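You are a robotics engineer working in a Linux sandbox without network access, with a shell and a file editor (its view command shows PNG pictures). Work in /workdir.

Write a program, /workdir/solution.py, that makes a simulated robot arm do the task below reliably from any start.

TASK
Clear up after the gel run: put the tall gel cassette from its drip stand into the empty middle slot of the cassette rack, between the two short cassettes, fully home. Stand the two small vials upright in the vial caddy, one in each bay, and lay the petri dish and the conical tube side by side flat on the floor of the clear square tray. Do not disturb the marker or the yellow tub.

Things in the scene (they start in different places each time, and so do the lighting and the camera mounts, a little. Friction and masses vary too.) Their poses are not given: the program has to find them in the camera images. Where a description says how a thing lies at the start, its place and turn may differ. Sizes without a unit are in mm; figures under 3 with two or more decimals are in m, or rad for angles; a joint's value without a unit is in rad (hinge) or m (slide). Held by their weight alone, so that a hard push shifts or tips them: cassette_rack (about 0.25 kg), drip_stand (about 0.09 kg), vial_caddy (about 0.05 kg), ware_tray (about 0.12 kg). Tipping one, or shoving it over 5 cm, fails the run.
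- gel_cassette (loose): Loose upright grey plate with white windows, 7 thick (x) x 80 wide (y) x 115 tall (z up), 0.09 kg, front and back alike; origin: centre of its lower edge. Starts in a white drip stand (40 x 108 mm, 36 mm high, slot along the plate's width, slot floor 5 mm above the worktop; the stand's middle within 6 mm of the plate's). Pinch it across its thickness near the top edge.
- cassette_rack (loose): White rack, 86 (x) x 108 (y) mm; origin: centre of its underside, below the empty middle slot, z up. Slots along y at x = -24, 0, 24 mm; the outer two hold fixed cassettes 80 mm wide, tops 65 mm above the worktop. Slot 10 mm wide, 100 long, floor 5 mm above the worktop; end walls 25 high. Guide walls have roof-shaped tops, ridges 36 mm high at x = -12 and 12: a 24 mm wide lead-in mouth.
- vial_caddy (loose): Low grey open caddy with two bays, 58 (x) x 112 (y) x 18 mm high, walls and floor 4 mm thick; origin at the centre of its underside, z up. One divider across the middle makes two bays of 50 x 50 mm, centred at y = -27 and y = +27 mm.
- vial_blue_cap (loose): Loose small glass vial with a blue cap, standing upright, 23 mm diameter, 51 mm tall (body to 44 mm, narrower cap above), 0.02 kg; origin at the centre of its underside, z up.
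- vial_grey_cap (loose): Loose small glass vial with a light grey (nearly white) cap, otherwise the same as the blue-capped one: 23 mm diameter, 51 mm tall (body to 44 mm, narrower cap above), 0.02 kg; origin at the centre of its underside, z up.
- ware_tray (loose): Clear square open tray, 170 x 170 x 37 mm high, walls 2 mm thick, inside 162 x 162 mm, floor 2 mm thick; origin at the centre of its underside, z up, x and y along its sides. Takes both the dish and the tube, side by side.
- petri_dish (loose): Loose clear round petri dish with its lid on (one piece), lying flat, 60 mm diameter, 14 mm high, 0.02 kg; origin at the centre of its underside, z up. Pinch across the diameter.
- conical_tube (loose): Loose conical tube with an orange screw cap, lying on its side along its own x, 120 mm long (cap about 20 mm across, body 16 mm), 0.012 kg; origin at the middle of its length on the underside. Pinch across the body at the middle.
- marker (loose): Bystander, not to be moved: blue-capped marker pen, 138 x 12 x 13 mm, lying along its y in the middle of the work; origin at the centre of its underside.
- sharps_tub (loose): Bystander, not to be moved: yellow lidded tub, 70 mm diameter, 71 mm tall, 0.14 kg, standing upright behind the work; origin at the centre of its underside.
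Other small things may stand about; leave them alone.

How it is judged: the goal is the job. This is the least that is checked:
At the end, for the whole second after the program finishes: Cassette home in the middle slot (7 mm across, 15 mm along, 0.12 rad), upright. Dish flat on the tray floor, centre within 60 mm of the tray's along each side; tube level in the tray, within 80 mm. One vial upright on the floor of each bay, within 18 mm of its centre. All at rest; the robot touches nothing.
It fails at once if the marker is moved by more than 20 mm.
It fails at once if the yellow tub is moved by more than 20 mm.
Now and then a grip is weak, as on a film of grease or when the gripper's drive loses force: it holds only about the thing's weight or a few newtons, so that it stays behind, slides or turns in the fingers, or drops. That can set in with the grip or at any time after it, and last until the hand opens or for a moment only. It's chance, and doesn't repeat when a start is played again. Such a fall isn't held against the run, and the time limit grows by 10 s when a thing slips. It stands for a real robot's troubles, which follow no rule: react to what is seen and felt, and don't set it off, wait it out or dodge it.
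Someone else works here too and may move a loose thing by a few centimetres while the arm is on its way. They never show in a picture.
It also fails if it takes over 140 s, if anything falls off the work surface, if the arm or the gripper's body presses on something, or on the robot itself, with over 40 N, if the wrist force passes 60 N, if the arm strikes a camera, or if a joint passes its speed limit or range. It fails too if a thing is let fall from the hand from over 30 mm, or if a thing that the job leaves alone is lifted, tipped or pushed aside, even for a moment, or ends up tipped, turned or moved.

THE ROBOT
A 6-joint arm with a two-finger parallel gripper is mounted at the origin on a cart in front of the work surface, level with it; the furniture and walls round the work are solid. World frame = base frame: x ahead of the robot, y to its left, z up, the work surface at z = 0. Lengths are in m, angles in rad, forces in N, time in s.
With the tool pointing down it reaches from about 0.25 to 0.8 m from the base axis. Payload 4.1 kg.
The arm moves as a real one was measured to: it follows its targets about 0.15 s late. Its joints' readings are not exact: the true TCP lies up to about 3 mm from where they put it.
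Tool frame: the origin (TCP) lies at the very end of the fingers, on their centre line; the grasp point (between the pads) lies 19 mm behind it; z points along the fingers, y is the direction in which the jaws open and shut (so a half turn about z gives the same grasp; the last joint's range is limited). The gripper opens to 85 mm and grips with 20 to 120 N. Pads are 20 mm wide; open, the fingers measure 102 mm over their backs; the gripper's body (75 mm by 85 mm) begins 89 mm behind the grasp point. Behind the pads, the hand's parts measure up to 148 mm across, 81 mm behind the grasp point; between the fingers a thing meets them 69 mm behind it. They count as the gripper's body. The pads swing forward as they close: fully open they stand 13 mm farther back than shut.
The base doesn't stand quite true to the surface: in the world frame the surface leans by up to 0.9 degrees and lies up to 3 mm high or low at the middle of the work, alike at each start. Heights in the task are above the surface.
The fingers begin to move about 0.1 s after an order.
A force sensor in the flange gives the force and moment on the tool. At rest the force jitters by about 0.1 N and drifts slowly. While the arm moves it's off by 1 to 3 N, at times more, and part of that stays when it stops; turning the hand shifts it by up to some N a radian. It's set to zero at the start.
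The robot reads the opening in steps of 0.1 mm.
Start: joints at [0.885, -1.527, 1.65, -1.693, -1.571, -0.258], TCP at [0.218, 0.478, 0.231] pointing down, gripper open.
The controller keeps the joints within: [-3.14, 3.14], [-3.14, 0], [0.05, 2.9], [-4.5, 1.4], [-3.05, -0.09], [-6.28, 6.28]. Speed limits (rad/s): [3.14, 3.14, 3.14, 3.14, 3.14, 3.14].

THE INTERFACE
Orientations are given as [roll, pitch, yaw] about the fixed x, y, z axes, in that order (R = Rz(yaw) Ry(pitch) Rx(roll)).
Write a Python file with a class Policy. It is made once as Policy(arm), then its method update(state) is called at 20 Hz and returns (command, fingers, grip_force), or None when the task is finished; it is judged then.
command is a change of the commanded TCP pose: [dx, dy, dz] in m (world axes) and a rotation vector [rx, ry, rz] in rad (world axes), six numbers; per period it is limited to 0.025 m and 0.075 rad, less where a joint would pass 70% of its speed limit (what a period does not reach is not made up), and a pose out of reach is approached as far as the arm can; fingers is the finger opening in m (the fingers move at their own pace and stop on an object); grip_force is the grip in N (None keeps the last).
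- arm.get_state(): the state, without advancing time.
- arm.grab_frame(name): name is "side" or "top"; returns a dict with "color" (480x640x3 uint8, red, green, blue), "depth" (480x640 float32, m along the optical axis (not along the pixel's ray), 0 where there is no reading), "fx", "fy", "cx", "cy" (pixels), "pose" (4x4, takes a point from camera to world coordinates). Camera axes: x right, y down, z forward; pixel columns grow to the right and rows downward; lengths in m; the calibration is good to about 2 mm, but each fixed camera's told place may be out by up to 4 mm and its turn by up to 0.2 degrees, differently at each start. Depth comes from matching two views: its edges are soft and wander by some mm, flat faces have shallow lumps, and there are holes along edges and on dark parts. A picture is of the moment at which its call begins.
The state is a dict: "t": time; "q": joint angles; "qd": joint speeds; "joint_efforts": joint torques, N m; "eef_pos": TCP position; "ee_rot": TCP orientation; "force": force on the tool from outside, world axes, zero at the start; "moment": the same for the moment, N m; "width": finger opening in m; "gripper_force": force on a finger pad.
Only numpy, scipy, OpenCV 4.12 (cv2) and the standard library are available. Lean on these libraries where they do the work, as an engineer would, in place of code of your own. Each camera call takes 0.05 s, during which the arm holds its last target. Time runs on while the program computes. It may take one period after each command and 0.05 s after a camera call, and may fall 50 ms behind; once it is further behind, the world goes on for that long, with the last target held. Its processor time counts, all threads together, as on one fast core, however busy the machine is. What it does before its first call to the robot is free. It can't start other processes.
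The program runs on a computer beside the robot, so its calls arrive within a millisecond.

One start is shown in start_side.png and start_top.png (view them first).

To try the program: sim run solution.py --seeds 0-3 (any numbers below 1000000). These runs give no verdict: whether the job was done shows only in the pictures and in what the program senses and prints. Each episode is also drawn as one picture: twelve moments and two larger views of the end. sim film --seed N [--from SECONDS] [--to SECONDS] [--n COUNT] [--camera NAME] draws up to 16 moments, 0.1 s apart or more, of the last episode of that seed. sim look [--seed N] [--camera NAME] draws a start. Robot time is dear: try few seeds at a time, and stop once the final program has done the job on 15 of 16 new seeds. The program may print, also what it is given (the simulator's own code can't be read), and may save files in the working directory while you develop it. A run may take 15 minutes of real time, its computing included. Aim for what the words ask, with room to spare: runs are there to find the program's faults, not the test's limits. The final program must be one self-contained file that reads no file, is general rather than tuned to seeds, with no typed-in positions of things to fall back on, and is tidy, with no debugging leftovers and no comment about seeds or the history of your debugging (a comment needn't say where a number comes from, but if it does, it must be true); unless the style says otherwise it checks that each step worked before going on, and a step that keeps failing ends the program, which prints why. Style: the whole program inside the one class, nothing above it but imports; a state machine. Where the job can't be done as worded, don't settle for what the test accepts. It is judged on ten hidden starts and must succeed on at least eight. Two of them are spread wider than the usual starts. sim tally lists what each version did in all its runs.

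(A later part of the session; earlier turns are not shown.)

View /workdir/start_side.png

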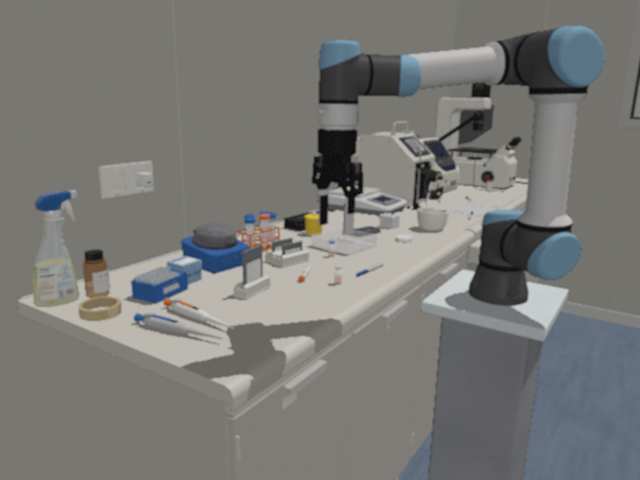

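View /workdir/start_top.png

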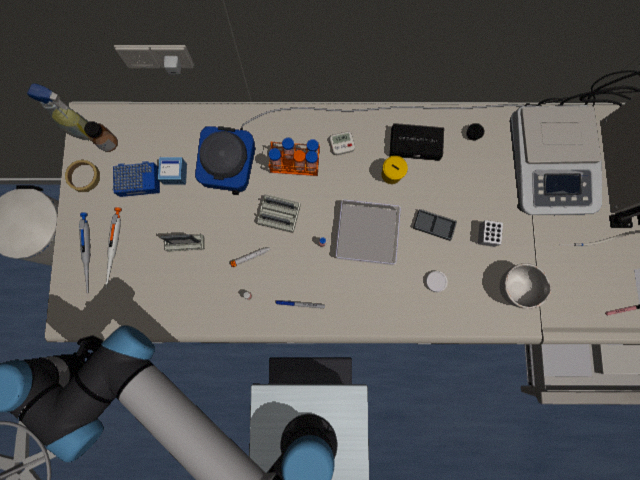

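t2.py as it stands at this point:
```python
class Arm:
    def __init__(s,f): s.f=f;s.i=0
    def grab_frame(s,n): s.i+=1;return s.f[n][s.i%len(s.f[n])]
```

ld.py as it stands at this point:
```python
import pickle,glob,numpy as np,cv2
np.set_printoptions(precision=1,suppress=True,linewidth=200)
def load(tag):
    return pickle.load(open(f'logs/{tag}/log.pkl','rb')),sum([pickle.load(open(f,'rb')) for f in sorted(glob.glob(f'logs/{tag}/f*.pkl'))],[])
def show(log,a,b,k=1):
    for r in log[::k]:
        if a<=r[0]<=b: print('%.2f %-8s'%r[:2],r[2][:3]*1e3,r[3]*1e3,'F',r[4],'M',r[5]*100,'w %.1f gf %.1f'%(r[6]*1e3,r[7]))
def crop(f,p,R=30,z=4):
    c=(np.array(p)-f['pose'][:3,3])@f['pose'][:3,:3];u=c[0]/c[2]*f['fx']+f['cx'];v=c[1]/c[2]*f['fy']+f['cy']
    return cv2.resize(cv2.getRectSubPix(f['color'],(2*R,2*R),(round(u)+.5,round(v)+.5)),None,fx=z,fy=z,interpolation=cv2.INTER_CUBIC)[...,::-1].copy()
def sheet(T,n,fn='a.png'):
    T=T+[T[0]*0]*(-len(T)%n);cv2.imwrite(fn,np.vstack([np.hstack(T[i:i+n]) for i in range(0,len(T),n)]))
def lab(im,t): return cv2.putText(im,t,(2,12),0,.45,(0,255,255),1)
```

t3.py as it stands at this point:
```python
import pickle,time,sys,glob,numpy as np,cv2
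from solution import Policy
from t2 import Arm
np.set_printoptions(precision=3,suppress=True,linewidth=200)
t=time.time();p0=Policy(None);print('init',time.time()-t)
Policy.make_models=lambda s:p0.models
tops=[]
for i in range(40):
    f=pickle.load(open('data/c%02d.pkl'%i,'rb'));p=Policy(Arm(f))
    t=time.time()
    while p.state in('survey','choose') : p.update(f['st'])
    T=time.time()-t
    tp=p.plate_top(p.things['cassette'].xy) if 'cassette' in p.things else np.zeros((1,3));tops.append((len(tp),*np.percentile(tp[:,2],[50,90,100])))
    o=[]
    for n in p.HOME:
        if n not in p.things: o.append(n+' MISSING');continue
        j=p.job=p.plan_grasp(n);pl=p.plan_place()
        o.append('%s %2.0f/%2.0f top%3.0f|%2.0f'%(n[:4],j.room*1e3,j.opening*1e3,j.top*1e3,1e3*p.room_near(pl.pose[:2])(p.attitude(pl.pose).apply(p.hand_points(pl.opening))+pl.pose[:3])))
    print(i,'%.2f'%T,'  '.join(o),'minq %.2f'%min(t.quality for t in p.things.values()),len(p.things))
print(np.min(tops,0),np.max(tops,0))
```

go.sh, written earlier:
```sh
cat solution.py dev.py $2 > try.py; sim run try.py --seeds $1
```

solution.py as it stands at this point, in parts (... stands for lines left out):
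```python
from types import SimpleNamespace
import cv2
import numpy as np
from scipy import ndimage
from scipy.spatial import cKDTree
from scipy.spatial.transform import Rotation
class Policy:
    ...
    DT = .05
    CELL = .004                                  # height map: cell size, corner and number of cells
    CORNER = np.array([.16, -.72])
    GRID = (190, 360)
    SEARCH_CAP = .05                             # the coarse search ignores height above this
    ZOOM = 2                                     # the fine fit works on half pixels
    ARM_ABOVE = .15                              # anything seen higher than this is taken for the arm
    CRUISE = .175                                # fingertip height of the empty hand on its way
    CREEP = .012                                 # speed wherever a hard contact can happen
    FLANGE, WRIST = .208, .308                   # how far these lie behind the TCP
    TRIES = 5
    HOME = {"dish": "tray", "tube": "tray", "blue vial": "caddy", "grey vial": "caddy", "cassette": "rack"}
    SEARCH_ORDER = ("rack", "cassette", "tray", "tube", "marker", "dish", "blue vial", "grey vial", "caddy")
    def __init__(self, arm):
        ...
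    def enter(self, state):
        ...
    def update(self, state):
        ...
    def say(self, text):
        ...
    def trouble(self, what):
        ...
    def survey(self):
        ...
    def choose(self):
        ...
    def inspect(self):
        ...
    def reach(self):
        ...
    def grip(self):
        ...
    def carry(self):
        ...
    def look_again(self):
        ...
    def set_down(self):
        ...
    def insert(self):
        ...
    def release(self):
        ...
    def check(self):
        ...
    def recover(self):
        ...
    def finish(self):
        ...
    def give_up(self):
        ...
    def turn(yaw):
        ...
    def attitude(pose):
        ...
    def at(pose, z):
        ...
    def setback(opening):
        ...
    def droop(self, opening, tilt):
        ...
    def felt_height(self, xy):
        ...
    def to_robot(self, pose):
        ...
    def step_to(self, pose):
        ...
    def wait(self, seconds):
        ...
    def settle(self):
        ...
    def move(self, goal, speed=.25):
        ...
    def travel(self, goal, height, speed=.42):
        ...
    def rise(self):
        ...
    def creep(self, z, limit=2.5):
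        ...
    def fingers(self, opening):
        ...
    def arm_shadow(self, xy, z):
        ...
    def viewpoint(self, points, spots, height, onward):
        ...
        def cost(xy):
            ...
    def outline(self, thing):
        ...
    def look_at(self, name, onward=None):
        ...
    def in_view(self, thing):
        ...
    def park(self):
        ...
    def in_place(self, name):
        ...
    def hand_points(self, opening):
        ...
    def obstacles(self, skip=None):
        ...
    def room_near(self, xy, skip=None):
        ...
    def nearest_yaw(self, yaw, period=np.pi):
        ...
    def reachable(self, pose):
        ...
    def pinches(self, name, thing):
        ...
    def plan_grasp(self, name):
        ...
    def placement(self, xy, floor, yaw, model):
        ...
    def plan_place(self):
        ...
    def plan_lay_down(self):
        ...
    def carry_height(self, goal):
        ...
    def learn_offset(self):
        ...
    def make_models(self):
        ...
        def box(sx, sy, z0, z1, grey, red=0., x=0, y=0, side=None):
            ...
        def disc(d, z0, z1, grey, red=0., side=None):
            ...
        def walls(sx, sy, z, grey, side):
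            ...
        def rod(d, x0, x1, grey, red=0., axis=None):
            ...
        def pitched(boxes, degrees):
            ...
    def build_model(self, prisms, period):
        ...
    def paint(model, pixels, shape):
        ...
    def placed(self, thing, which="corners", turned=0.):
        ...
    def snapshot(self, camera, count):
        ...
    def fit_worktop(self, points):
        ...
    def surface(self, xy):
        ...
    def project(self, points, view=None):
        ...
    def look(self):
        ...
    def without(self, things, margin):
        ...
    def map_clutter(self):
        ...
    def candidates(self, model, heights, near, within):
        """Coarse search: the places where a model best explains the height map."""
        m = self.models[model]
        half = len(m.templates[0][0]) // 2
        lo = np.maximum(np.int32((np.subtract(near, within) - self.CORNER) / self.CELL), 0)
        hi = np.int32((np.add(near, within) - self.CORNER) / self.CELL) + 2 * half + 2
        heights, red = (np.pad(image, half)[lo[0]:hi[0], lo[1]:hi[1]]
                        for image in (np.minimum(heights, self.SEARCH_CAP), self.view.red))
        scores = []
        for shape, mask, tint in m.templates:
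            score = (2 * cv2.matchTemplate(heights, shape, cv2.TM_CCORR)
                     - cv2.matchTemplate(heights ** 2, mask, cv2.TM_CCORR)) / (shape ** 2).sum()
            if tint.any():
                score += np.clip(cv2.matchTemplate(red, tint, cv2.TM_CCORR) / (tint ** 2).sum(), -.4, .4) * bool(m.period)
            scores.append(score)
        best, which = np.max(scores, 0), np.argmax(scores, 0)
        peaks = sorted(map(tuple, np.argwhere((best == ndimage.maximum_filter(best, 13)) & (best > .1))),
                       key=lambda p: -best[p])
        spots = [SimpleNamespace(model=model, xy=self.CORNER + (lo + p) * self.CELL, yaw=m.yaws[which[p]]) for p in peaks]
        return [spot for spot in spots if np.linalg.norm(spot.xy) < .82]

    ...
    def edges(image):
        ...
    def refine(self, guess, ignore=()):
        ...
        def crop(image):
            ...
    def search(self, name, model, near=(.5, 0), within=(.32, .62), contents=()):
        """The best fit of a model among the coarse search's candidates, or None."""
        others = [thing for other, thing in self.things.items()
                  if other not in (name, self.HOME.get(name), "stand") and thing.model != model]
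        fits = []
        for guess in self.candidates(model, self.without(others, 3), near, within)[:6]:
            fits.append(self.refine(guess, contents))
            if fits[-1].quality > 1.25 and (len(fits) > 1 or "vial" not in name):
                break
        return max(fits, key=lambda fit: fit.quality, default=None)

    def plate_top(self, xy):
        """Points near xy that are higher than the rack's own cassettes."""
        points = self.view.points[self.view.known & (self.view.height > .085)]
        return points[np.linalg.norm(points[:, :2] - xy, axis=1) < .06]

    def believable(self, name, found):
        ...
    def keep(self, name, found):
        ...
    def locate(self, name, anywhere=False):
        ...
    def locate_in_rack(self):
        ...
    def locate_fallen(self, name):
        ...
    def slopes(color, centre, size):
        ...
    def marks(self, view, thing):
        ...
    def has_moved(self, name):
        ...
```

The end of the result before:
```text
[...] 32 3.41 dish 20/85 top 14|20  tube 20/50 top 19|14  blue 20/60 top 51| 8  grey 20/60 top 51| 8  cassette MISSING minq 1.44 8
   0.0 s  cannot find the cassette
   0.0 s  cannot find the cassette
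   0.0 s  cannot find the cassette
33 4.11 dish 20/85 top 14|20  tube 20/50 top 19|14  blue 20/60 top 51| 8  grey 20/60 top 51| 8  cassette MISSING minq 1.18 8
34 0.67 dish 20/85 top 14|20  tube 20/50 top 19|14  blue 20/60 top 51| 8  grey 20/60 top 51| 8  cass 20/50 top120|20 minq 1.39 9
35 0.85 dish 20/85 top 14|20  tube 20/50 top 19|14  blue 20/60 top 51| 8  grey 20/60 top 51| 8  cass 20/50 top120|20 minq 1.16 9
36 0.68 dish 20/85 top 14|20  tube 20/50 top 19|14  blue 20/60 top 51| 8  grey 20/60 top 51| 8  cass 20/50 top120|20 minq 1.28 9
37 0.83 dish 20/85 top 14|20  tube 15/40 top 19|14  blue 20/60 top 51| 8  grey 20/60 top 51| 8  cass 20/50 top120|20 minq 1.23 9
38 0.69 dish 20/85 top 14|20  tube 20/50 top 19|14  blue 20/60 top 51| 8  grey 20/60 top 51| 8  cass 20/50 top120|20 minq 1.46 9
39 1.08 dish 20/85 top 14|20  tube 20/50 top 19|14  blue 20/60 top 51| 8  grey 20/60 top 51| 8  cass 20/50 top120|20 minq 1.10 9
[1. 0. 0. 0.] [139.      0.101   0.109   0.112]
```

```bash
cd /workdir; cat > t4.py <<'E'
import pickle,time,sys,glob,numpy as np,cv2
from solution import Policy
from t2 import Arm
from ld import *
from types import SimpleNamespace as N
np.set_printoptions(precision=3,suppress=True,linewidth=200)
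p0=Policy(None);Policy.make_models=lambda s:p0.models
T=[]
for i in range(40):
    f=pickle.load(open('data/c%02d.pkl'%i,'rb'));p=Policy(Arm(f));p.look();p.locate('rack',True)
    cs=p.candidates('cassette',p.without(p.things.values(),3),(.5,0),(.32,.62));fs=[p.refine(c) for c in cs[:20]]
    k=int(np.argmax([f.quality for f in fs]));b=fs[k];r=p.things['rack']
    top=p.plate_top(b.xy);st=p.refine(N(model='stand',xy=b.xy,yaw=b.yaw));rr=p.refine(N(model='racked cassette',xy=r.xy,yaw=r.yaw))
    P=p.view.points[p.view.known];near=P[np.linalg.norm(P[:,:2]-b.xy,axis=1)<.05,2];nr=P[np.linalg.norm(P[:,:2]-r.xy,axis=1)<.05,2]
    print(i,k,'q %.2f fit %.2f ntop %d'%(b.quality,b.fit,len(top)),'top20 %.3f'%np.sort(near)[-20],'| stand fit %.2f | rack %.2f racked %.2f top20 %.3f'%(st.fit,r.fit,rr.fit,np.sort(nr)[-20]))
    if k>2 or len(top)<25:
        j=np.int32((b.xy-p.CORNER)/p.CELL);m=p.view.map[j[0]-20:j[0]+20,j[1]-20:j[1]+20][::-1,::-1]
        T+=[lab(crop(f['top'][0],np.r_[b.xy,.05]),str(i)),cv2.resize(cv2.applyColorMap(np.clip(m/.12*255,0,255).astype('u1'),cv2.COLORMAP_TURBO),(240,240),interpolation=0)]
sheet(T,6)
E
python3 t4.py
```

View /workdir/a.png

```text
0 2 q 1.78 fit 0.96 ntop 123 top20 0.103 | stand fit -3.06 | rack 0.90 racked 0.31 top20 0.049
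1 0 q 1.66 fit 0.85 ntop 80 top20 0.100 | stand fit -3.00 | rack 0.90 racked 0.34 top20 0.055
2 0 q 1.52 fit 0.82 ntop 16 top20 0.084 | stand fit -1.57 | rack 0.89 racked 0.41 top20 0.055
3 1 q 1.74 fit 0.89 ntop 117 top20 0.105 | stand fit -3.33 | rack 0.94 racked 0.43 top20 0.055
4 0 q 1.55 fit 0.93 ntop 87 top20 0.100 | stand fit -2.92 | rack 0.94 racked 0.39 top20 0.055
5 0 q 1.54 fit 0.80 ntop 2 top20 0.078 | stand fit -1.66 | rack 0.86 racked 0.49 top20 0.056
6 2 q 1.74 fit 0.94 ntop 102 top20 0.103 | stand fit -3.56 | rack 0.87 racked 0.48 top20 0.055
7 0 q 1.86 fit 0.95 ntop 123 top20 0.106 | stand fit -3.33 | rack 0.88 racked 0.46 top20 0.057
8 0 q 1.59 fit 0.82 ntop 60 top20 0.094 | stand fit -2.65 | rack 0.93 racked 0.49 top20 0.056
9 0 q 1.69 fit 0.90 ntop 66 top20 0.099 | stand fit -2.72 | rack 0.95 racked 0.57 top20 0.058
10 1 q 1.74 fit 0.94 ntop 139 top20 0.108 | stand fit -3.21 | rack 0.91 racked 0.46 top20 0.054
11 0 q 1.70 fit 0.87 ntop 61 top20 0.099 | stand fit -2.60 | rack 0.92 racked 0.48 top20 0.058
12 0 q 1.82 fit 0.91 ntop 110 top20 0.101 | stand fit -3.52 | rack 0.93 racked 0.52 top20 0.057
13 0 q 1.53 fit 0.80 ntop 7 top20 0.075 | stand fit -1.35 | rack 0.95 racked 0.47 top20 0.056
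14 0 q 1.52 fit 0.92 ntop 67 top20 0.099 | stand fit -2.79 | rack 0.90 racked 0.49 top20 0.055
15 2 q 1.71 fit 0.95 ntop 135 top20 0.103 | stand fit -2.89 | rack 0.91 racked 0.48 top20 0.055
16 0 q 1.75 fit 0.93 ntop 108 top20 0.104 | stand fit -3.83 | rack 0.89 racked 0.27 top20 0.053
17 1 q 1.67 fit 0.92 ntop 127 top20 0.104 | stand fit -3.07 | rack 0.86 racked 0.51 top20 0.055
18 0 q 1.73 fit 0.89 ntop 125 top20 0.106 | stand fit -4.03 | rack 0.89 racked 0.36 top20 0.053
19 0 q 1.66 fit 0.87 ntop 77 top20 0.099 | stand fit -2.61 | rack 0.91 racked 0.34 top20 0.053
20 0 q 1.37 fit 0.91 ntop 113 top20 0.104 | stand fit -3.40 | rack 0.87 racked 0.51 top20 0.055
21 0 q 1.65 fit 0.93 ntop 93 top20 0.100 | stand fit -2.52 | rack 0.85 racked 0.40 top20 0.055
22 0 q 1.79 fit 0.85 ntop 98 top20 0.103 | stand fit -3.27 | rack 0.91 racked 0.37 top20 0.053
23 5 q 1.64 fit 0.88 ntop 111 top20 0.104 | stand fit -3.05 | rack 0.87 racked 0.53 top20 0.056
24 1 q 1.67 fit 0.93 ntop 112 top20 0.101 | stand fit -3.18 | rack 0.91 racked 0.44 top20 0.059
25 1 q 1.54 fit 0.85 ntop 108 top20 0.102 | stand fit -2.84 | rack 0.87 racked 0.27 top20 0.053
26 0 q 1.70 fit 0.95 ntop 97 top20 0.102 | stand fit -3.18 | rack 0.91 racked 0.37 top20 0.050
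27 0 q 1.58 fit 0.81 ntop 107 top20 0.102 | stand fit -3.73 | rack 0.92 racked 0.47 top20 0.056
28 0 q 1.70 fit 0.89 ntop 120 top20 0.105 | stand fit -2.88 | rack 0.89 racked 0.51 top20 0.058
29 0 q 1.72 fit 0.88 ntop 71 top20 0.096 | stand fit -2.54 | rack 0.92 racked 0.39 top20 0.056
30 0 q 1.59 fit 0.87 ntop 78 top20 0.098 | stand fit -2.89 | rack 0.89 racked 0.32 top20 0.055
31 0 q 1.68 fit 0.86 ntop 88 top20 0.100 | stand fit -2.62 | rack 0.90 racked 0.49 top20 0.054
32 0 q 1.64 fit 0.86 ntop 73 top20 0.101 | stand fit -2.58 | rack 0.90 racked 0.45 top20 0.056
33 2 q 1.84 fit 0.91 ntop 116 top20 0.106 | stand fit -3.48 | rack 0.86 racked 0.36 top20 0.053
34 0 q 1.66 fit 0.91 ntop 78 top20 0.099 | stand fit -2.83 | rack 0.88 racked 0.41 top20 0.056
35 1 q 1.70 fit 0.91 ntop 97 top20 0.101 | stand fit -3.44 | rack 0.91 racked 0.40 top20 0.056
36 0 q 1.68 fit 0.93 ntop 97 top20 0.102 | stand fit -2.92 | rack 0.88 racked 0.39 top20 0.055
37 0 q 1.78 fit 0.94 ntop 110 top20 0.100 | stand fit -3.43 | rack 0.94 racked 0.49 top20 0.055
38 0 q 1.76 fit 0.94 ntop 99 top20 0.101 | stand fit -3.30 | rack 0.93 racked 0.37 top20 0.055
39 3 q 1.79 fit 0.93 ntop 114 top20 0.104 | stand fit -2.99 | rack 0.91 racked 0.31 top20 0.053
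```

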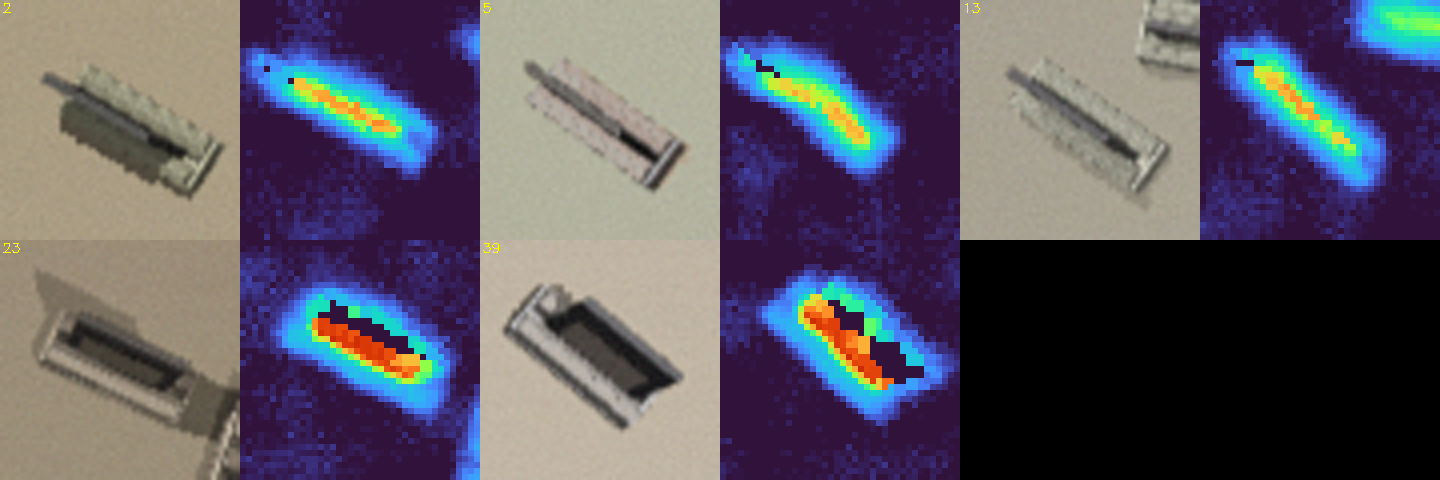

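```bash
cd /workdir; python3 - <<'E'
s=open('solution.py').read()
def R(a,b):
    global s
    assert s.count(a)==1,(s.count(a),a)
    s=s.replace(a,b)
R("(self.view.height > .085)","(self.view.height > .066)")
R('''            scores.append(score)
        best, which = np.max(scores, 0), np.argmax(scores, 0)
''','''            scores.append(score)
        best, which = np.max(scores, 0), np.argmax(scores, 0)
        if m.height > .1:                                    # a tall plate hides part of its own template
            best += 6 * np.clip(cv2.dilate(tall, np.ones((5, 5)))[half:-half, half:-half] - self.SEARCH_CAP, 0, .04)
''')
R('''        heights, red = (np.pad(image, half)[lo[0]:hi[0], lo[1]:hi[1]]
                        for image in (np.minimum(heights, self.SEARCH_CAP), self.view.red))
''','''        tall, red = (np.pad(image, half)[lo[0]:hi[0], lo[1]:hi[1]] for image in (heights, self.view.red))
        heights = np.minimum(tall, self.SEARCH_CAP)
''')
R("near, within)[:6]","near, within)[:8]")
open('solution.py','w').write(s)
E
python3 t4.py | cut -c1-45 | awk '$2>0'; python3 t3.py | grep -E "MISS|^\["
```

```text
33 4.58 dish 20/85 top 14|20  tube 20/50 top 19|14  blue 20/60 top 51| 8  grey 20/60 top 51| 8  cassette MISSING minq 1.18 8
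[1. 0. 0. 0.] [208.      0.095   0.108   0.113]
Traceback (most recent call last):
  File "/workdir/t4.py", line 19, in <module>
    sheet(T,6)
    ~~~~~^^^^^
  File "/workdir/ld.py", line 12, in sheet
    T=T+[T[0]*0]*(-len(T)%n);cv2.imwrite(fn,np.vstack([np.hstack(T[i:i+n]) for i in range(0,len(T),n)]))
         ~^^^
IndexError: list index out of range
```

```bash
cd /workdir; cat > t5.py <<'E'
import pickle,numpy as np
from solution import Policy
from t2 import Arm
f=pickle.load(open('data/c33.pkl','rb'));p=Policy(Arm(f));p.look();p.locate('rack',True)
b=p.search('cassette','cassette');print(b, len(p.plate_top(b.xy)), p.believable('cassette',b))
for c in p.candidates('cassette',p.without(p.things.values(),3),(.5,0),(.32,.62))[:4]: r=p.refine(c);print(c,r.xy,r.quality,r.fit,r.terms)
E
python3 t5.py
```

```text
namespace(model='cassette', yaw=np.float64(2.8122542852379615), xy=array([0.54865997, 0.23316219]), terms=array([0.4343658, 0.6047749, 0.       , 0.6874099], dtype=float32), fit=np.float32(0.6175529), quality=np.float32(1.3049628)) 0 False
namespace(model='cassette', xy=array([ 0.712, -0.128]), yaw=np.float64(0.0)) [ 0.7019109 -0.130671 ] 1.8358696 0.91133076 [0.8923971 0.8941903 0.        0.9245388]
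namespace(model='cassette', xy=array([0.792, 0.108]), yaw=np.float64(2.0327952464404544)) [0.78624505 0.09818518] -0.09989609 -0.04865551 [ 0.7160533   0.31820092  0.         -0.05124058]
namespace(model='cassette', xy=array([0.568, 0.572]), yaw=np.float64(1.478396542865785)) [0.55391854 0.56926156] 0.12336156 -0.17469287 [-0.05539007 -0.07558487  0.          0.29805443]
namespace(model='cassette', xy=array([ 0.576, -0.516]), yaw=np.float64(1.1087974071493387)) [ 0.56785952 -0.50191441] 0.50675726 0.38800043 [0.33930856 0.14484502 0.         0.11875686]
```

```bash
cd /workdir; python3 - <<'E'
s=open('solution.py').read()
def R(a,b):
    global s
    assert s.count(a)==1,(s.count(a),a)
    s=s.replace(a,b)
R('''        others = [thing for other, thing in self.things.items()
                  if other not in (name, self.HOME.get(name), "stand") and thing.model != model]
''','''        under = () if model == name and "vial" not in name else (self.HOME.get(name),)
        others = [thing for other, thing in self.things.items()
                  if other not in (name, "stand", *under) and thing.model != model]
''')
open('solution.py','w').write(s)
E
python3 t3.py | grep -E "MISS|^\["
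cat > x2.py <<'E'
# dev only: lay things down on purpose, to exercise the recovery
_B2=Policy
class Policy(_B2):
    HOME=HOMES
    def carry(self):
        job=self.job
        self.dn=getattr(self,'dn',[])
        if job.name in self.dn: return (yield from super().carry())
        self.dn.append(job.name)
        tree=cKDTree(self.obstacles()[:,:2])
        xy=max((np.array([x,y]) for x in np.arange(.42,.58,.02) for y in np.arange(-.3,.4,.02)),key=lambda p:min(tree.query(p)[0],.14)-.03*np.linalg.norm(p-self.target[:2]))
        yaw=self.target[3]+(0 if job.name!='cassette' else .3)
        tilt=.6*np.sign(np.cos(yaw)) if job.name!='cassette' else 0
        pose=self.to_robot(np.r_[xy,job.hang+.015,yaw,tilt])
        yield from self.travel(pose,self.carry_height(xy)); yield from self.move(pose); yield from self.settle()
        c=yield from self.creep(pose[2]-.03)
        yield from self.move(self.at(pose,c.z+.001))
        self.holding=False
        yield from self.fingers(.08)
        if job.name=='cassette':
            d=self.turn(yaw)[:,1]
            yield from self.move(self.target+np.r_[d*.06,.035,0,0],.08)
        yield from self.wait(.5)
        return "recover"
E
(echo 'HOMES={"dish":"tray","blue vial":"caddy","grey vial":"caddy"}'; sed 's/self.dn=getattr(self,.dn.,\[\])/self.dn=getattr(self,"dn",["dish"])/' x2.py) > x3.py; bash go.sh 5-6 x3.py | cut -c1-200
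```

```text
[31.     0.076  0.084  0.086] [208.      0.095   0.108   0.113]
seed 5: ran (110.02 s, 4.72 s of it while the program computed)
  peaks (forces smoothed over 0.04 s; joint_speed as a share of its limit): {'wrist_N': 15.82, 'joint_speed': 0.35}
  printed:
       5.8 s        moved? dish True
       5.8 s  dish: has been moved
      17.4 s        creep: (1.3, array([-0.9,  1.5,  7.6]), array([-0.058,  0.007]), -0.024)
      20.3 s  dish: in place
      20.3 s        offset [-0.706 -1.939] touches [2.161] placed-err [-1.79  -1.435]
      29.2 s        creep: (9.9, array([-0.4, -0.4,  3.5]), array([-0.015,  0.039]), 0.042)
      34.2 s        fallen blue vial ('blue vial at 0', array([ 0.426, -0.205]), 279, np.float32(1.592268), np.float32(0.7833204), array([0.743, 1.806, 0.441, 0.588], dtype=float32))
      52.5 s        creep: (-3.4, array([-0.9, -0.3,  5.2]), array([-0.043, -0.056]), -0.206)
      56.7 s  blue vial: in place
      56.7 s        offset [-0.706 -1.939] touches [2.161] placed-err [-0.094 -0.307]
      63.1 s     !! grip (20.4, 26) -> (22.7, 2) in carry
      63.2 s     !! grip (22.7, 2) -> (19.9, 31) in carry
      68.3 s        creep: (9.4, array([0.1, 0.4, 3.2]), array([-0.031, -0.019]), -0.087)
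      79.7 s  grey vial: the fingers closed to 12 mm
      83.2 s  grey vial: is not seen where it was
      84.2 s        fallen grey vial ('grey vial at 0', array([ 0.429, -0.153]), 71, np.float32(1.6036267), np.float32(0.7597234), array([0.676, 0.717, 0.439, 0.624], dtype=float32))
     102.1 s        creep: (3.9, array([-1.5,  0.1,  5.7]), array([-0.002,  0.076]), 0.16)
     108.6 s  done: everything is in place
    tag 0.327_1.359
seed 6: ran (106.4 s, 4.15 s of it while the program computed)
  peaks (forces smoothed over 0.04 s; joint_speed as a share of its limit): {'wrist_N': 25.02, 'joint_speed': 0.4}
  printed:
      12.5 s        creep: (0.3, array([-4.4,  0.4, 15.4]), array([-0.055,  0.013]), -0.081)
      15.5 s  dish: in place
      15.5 s        offset [ 1.424 -0.032] touches [1.655] placed-err [ 1.653 -0.856]
      26.4 s        creep: (7.6, array([ 0.2, -0.2,  3.6]), array([-0.03 ,  0.053]), 0.145)
      31.8 s        fallen blue vial ('blue vial at 0', array([0.425, 0.193]), 274, np.float32(1.4577277), np.float32(0.83779633), array([0.79 , 1.137, 0.287, 0.476], dtype=float32))
      50.6 s        creep: (0.8, array([-0.3,  0.6,  4.1]), array([ 0.003, -0.067]), -0.099)
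      54.6 s  blue vial: in place
      54.6 s        offset [ 1.424 -0.032] touches [1.655] placed-err [-1.403 -2.582]
      64.1 s        creep: (6.4, array([ 0.2, -1.1,  6.8]), array([-0.02 ,  0.037]), 0.071)
      75.5 s  grey vial: the fingers closed to 0 mm
      77.9 s        loc grey vial [ 0.394 -0.259] yaw 0.0 d [-22.5  -6.1] q 1.00 fit 0.44
      84.3 s  grey vial: the fingers closed to 8 mm
      93.3 s  grey vial: the fingers closed to 7 mm
     102.2 s  grey vial: the fingers closed to 8 mm
     104.5 s        loc grey vial [ 0.392 -0.266] yaw 0.0 d [-2. -8.] q 0.95 fit 0.41
     104.5 s  giving up; not in place: grey vial; last trouble: grey vial: the fingers closed to 8 mm
    tag 0.336_1.358
seed 5 drawn, picture: /workdir/pics/film_51_5.png
seed 6 drawn, picture: /workdir/pics/film_51_6.png
2 run
```

```bash
cd /workdir; cat > rp.py <<'E'
# replay helper: policy looking at the logged frames of time t
from ld import *
from solution import Policy
from t2 import Arm
from types import SimpleNamespace as N
np.set_printoptions(precision=3,suppress=True,linewidth=200)
_m=Policy(None).models;Policy.make_models=lambda s:_m
def looks(fr):
    o={}
    for t,s,n,f in fr: o.setdefault(t,{'top':[],'side':[],'s':s})[n].append(f)
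    return {t:v for t,v in o.items() if len(v['top'])>=3}
def at(fr,t,p=None):
    L=looks(fr)
    if p is None: p=Policy(Arm(L[min(L)]));p.look();[p.locate(n,True) for n in p.SEARCH_ORDER]
    p.arm=Arm(L[min(L,key=lambda k:abs(k-t))]);p.look();return p
E
python3 - <<'E'
from rp import *
T=[]
for tag,ts in(('0.327_1.359',(73,84.2)),('0.336_1.358',(69,77.9,104.5))):
  log,fr=load(tag)
  for t in ts:
    p=at(fr,t);p.things.pop('blue vial')
    for m in('grey vial','grey vial at 0','blue vial at 0','grey vial at 20','grey vial at -20'):
        f=p.search('grey vial',m);print(t,m,f.xy,'q%.2f fit %.2f'%(f.quality,f.fit),f.terms)
        if m=='grey vial at 0': T.append(crop(p.arm.f['top'][0],np.r_[f.xy,.01]))
  for n in 'top','side': T.append(crop([f for f in fr if f[2]==n][-1][3],np.r_[p.things['caddy'].xy,.02]))
log,fr=load('0.327_1.359');p=at(fr,0)
for t,s,n,f in fr:
    if 2<t<6 and n=='side': T.append(lab(crop(f,np.r_[p.things['dish'].xy,0]),'%.1f'%t))
sheet(T,6)
E
```

View /workdir/a.png

```text
73 grey vial [ 0.642 -0.002] q2.06 fit 0.83 [0.686 0.029 1.025 0.739]
73 grey vial at 0 [ 0.429 -0.153] q1.61 fit 0.76 [0.682 0.813 0.44  0.63 ]
73 blue vial at 0 [ 0.429 -0.154] q1.41 fit 0.77 [0.682 0.954 0.195 0.544]
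73 grey vial at 20 [ 0.428 -0.153] q1.42 fit 0.60 [0.446 0.75  0.46  0.588]
73 grey vial at -20 [ 0.426 -0.152] q1.24 fit 0.61 [0.448 0.922 0.427 0.417]
84.2 grey vial [ 0.642 -0.003] q2.05 fit 0.81 [0.649 0.024 1.023 0.744]
84.2 grey vial at 0 [ 0.429 -0.153] q1.60 fit 0.76 [0.676 0.717 0.439 0.624]
84.2 blue vial at 0 [ 0.429 -0.153] q1.38 fit 0.76 [0.676 0.955 0.193 0.519]
84.2 grey vial at 20 [ 0.427 -0.153] q1.30 fit 0.62 [0.455 0.685 0.46  0.445]
84.2 grey vial at -20 [ 0.427 -0.151] q1.30 fit 0.68 [0.484 0.91  0.412 0.411]
69 grey vial [ 0.617 -0.204] q1.89 fit 0.88 [0.723 0.225 0.595 0.709]
69 grey vial at 0 [ 0.42  -0.267] q1.59 fit 0.86 [0.778 1.196 0.346 0.551]
69 blue vial at 0 [ 0.419 -0.266] q1.37 fit 0.84 [0.757 0.936 0.185 0.436]
69 grey vial at 20 [ 0.419 -0.266] q1.41 fit 0.68 [0.509 1.067 0.335 0.562]
69 grey vial at -20 [ 0.419 -0.264] q1.48 fit 0.71 [0.513 1.05  0.349 0.587]
77.9 grey vial [ 0.617 -0.204] q1.88 fit 0.87 [0.738 0.22  0.592 0.717]
77.9 grey vial at 0 [ 0.399 -0.273] q1.67 fit 0.88 [0.788 1.187 0.339 0.625]
77.9 blue vial at 0 [ 0.398 -0.272] q1.43 fit 0.83 [0.762 0.885 0.194 0.504]
77.9 grey vial at 20 [ 0.398 -0.271] q1.53 fit 0.72 [0.529 1.014 0.336 0.649]
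77.9 grey vial at -20 [ 0.397 -0.269] q1.50 fit 0.66 [0.493 0.999 0.344 0.667]
104.5 grey vial [ 0.617 -0.204] q1.80 fit 0.75 [0.645 0.231 0.611 0.75 ]
104.5 grey vial at 0 [ 0.394 -0.275] q1.69 fit 0.89 [0.837 1.148 0.349 0.621]
104.5 blue vial at 0 [ 0.394 -0.273] q1.47 fit 0.89 [0.844 0.885 0.198 0.487]
104.5 grey vial at 20 [ 0.394 -0.273] q1.58 fit 0.76 [0.568 1.091 0.349 0.649]
104.5 grey vial at -20 [ 0.393 -0.271] q1.51 fit 0.67 [0.517 0.998 0.35  0.669]
```

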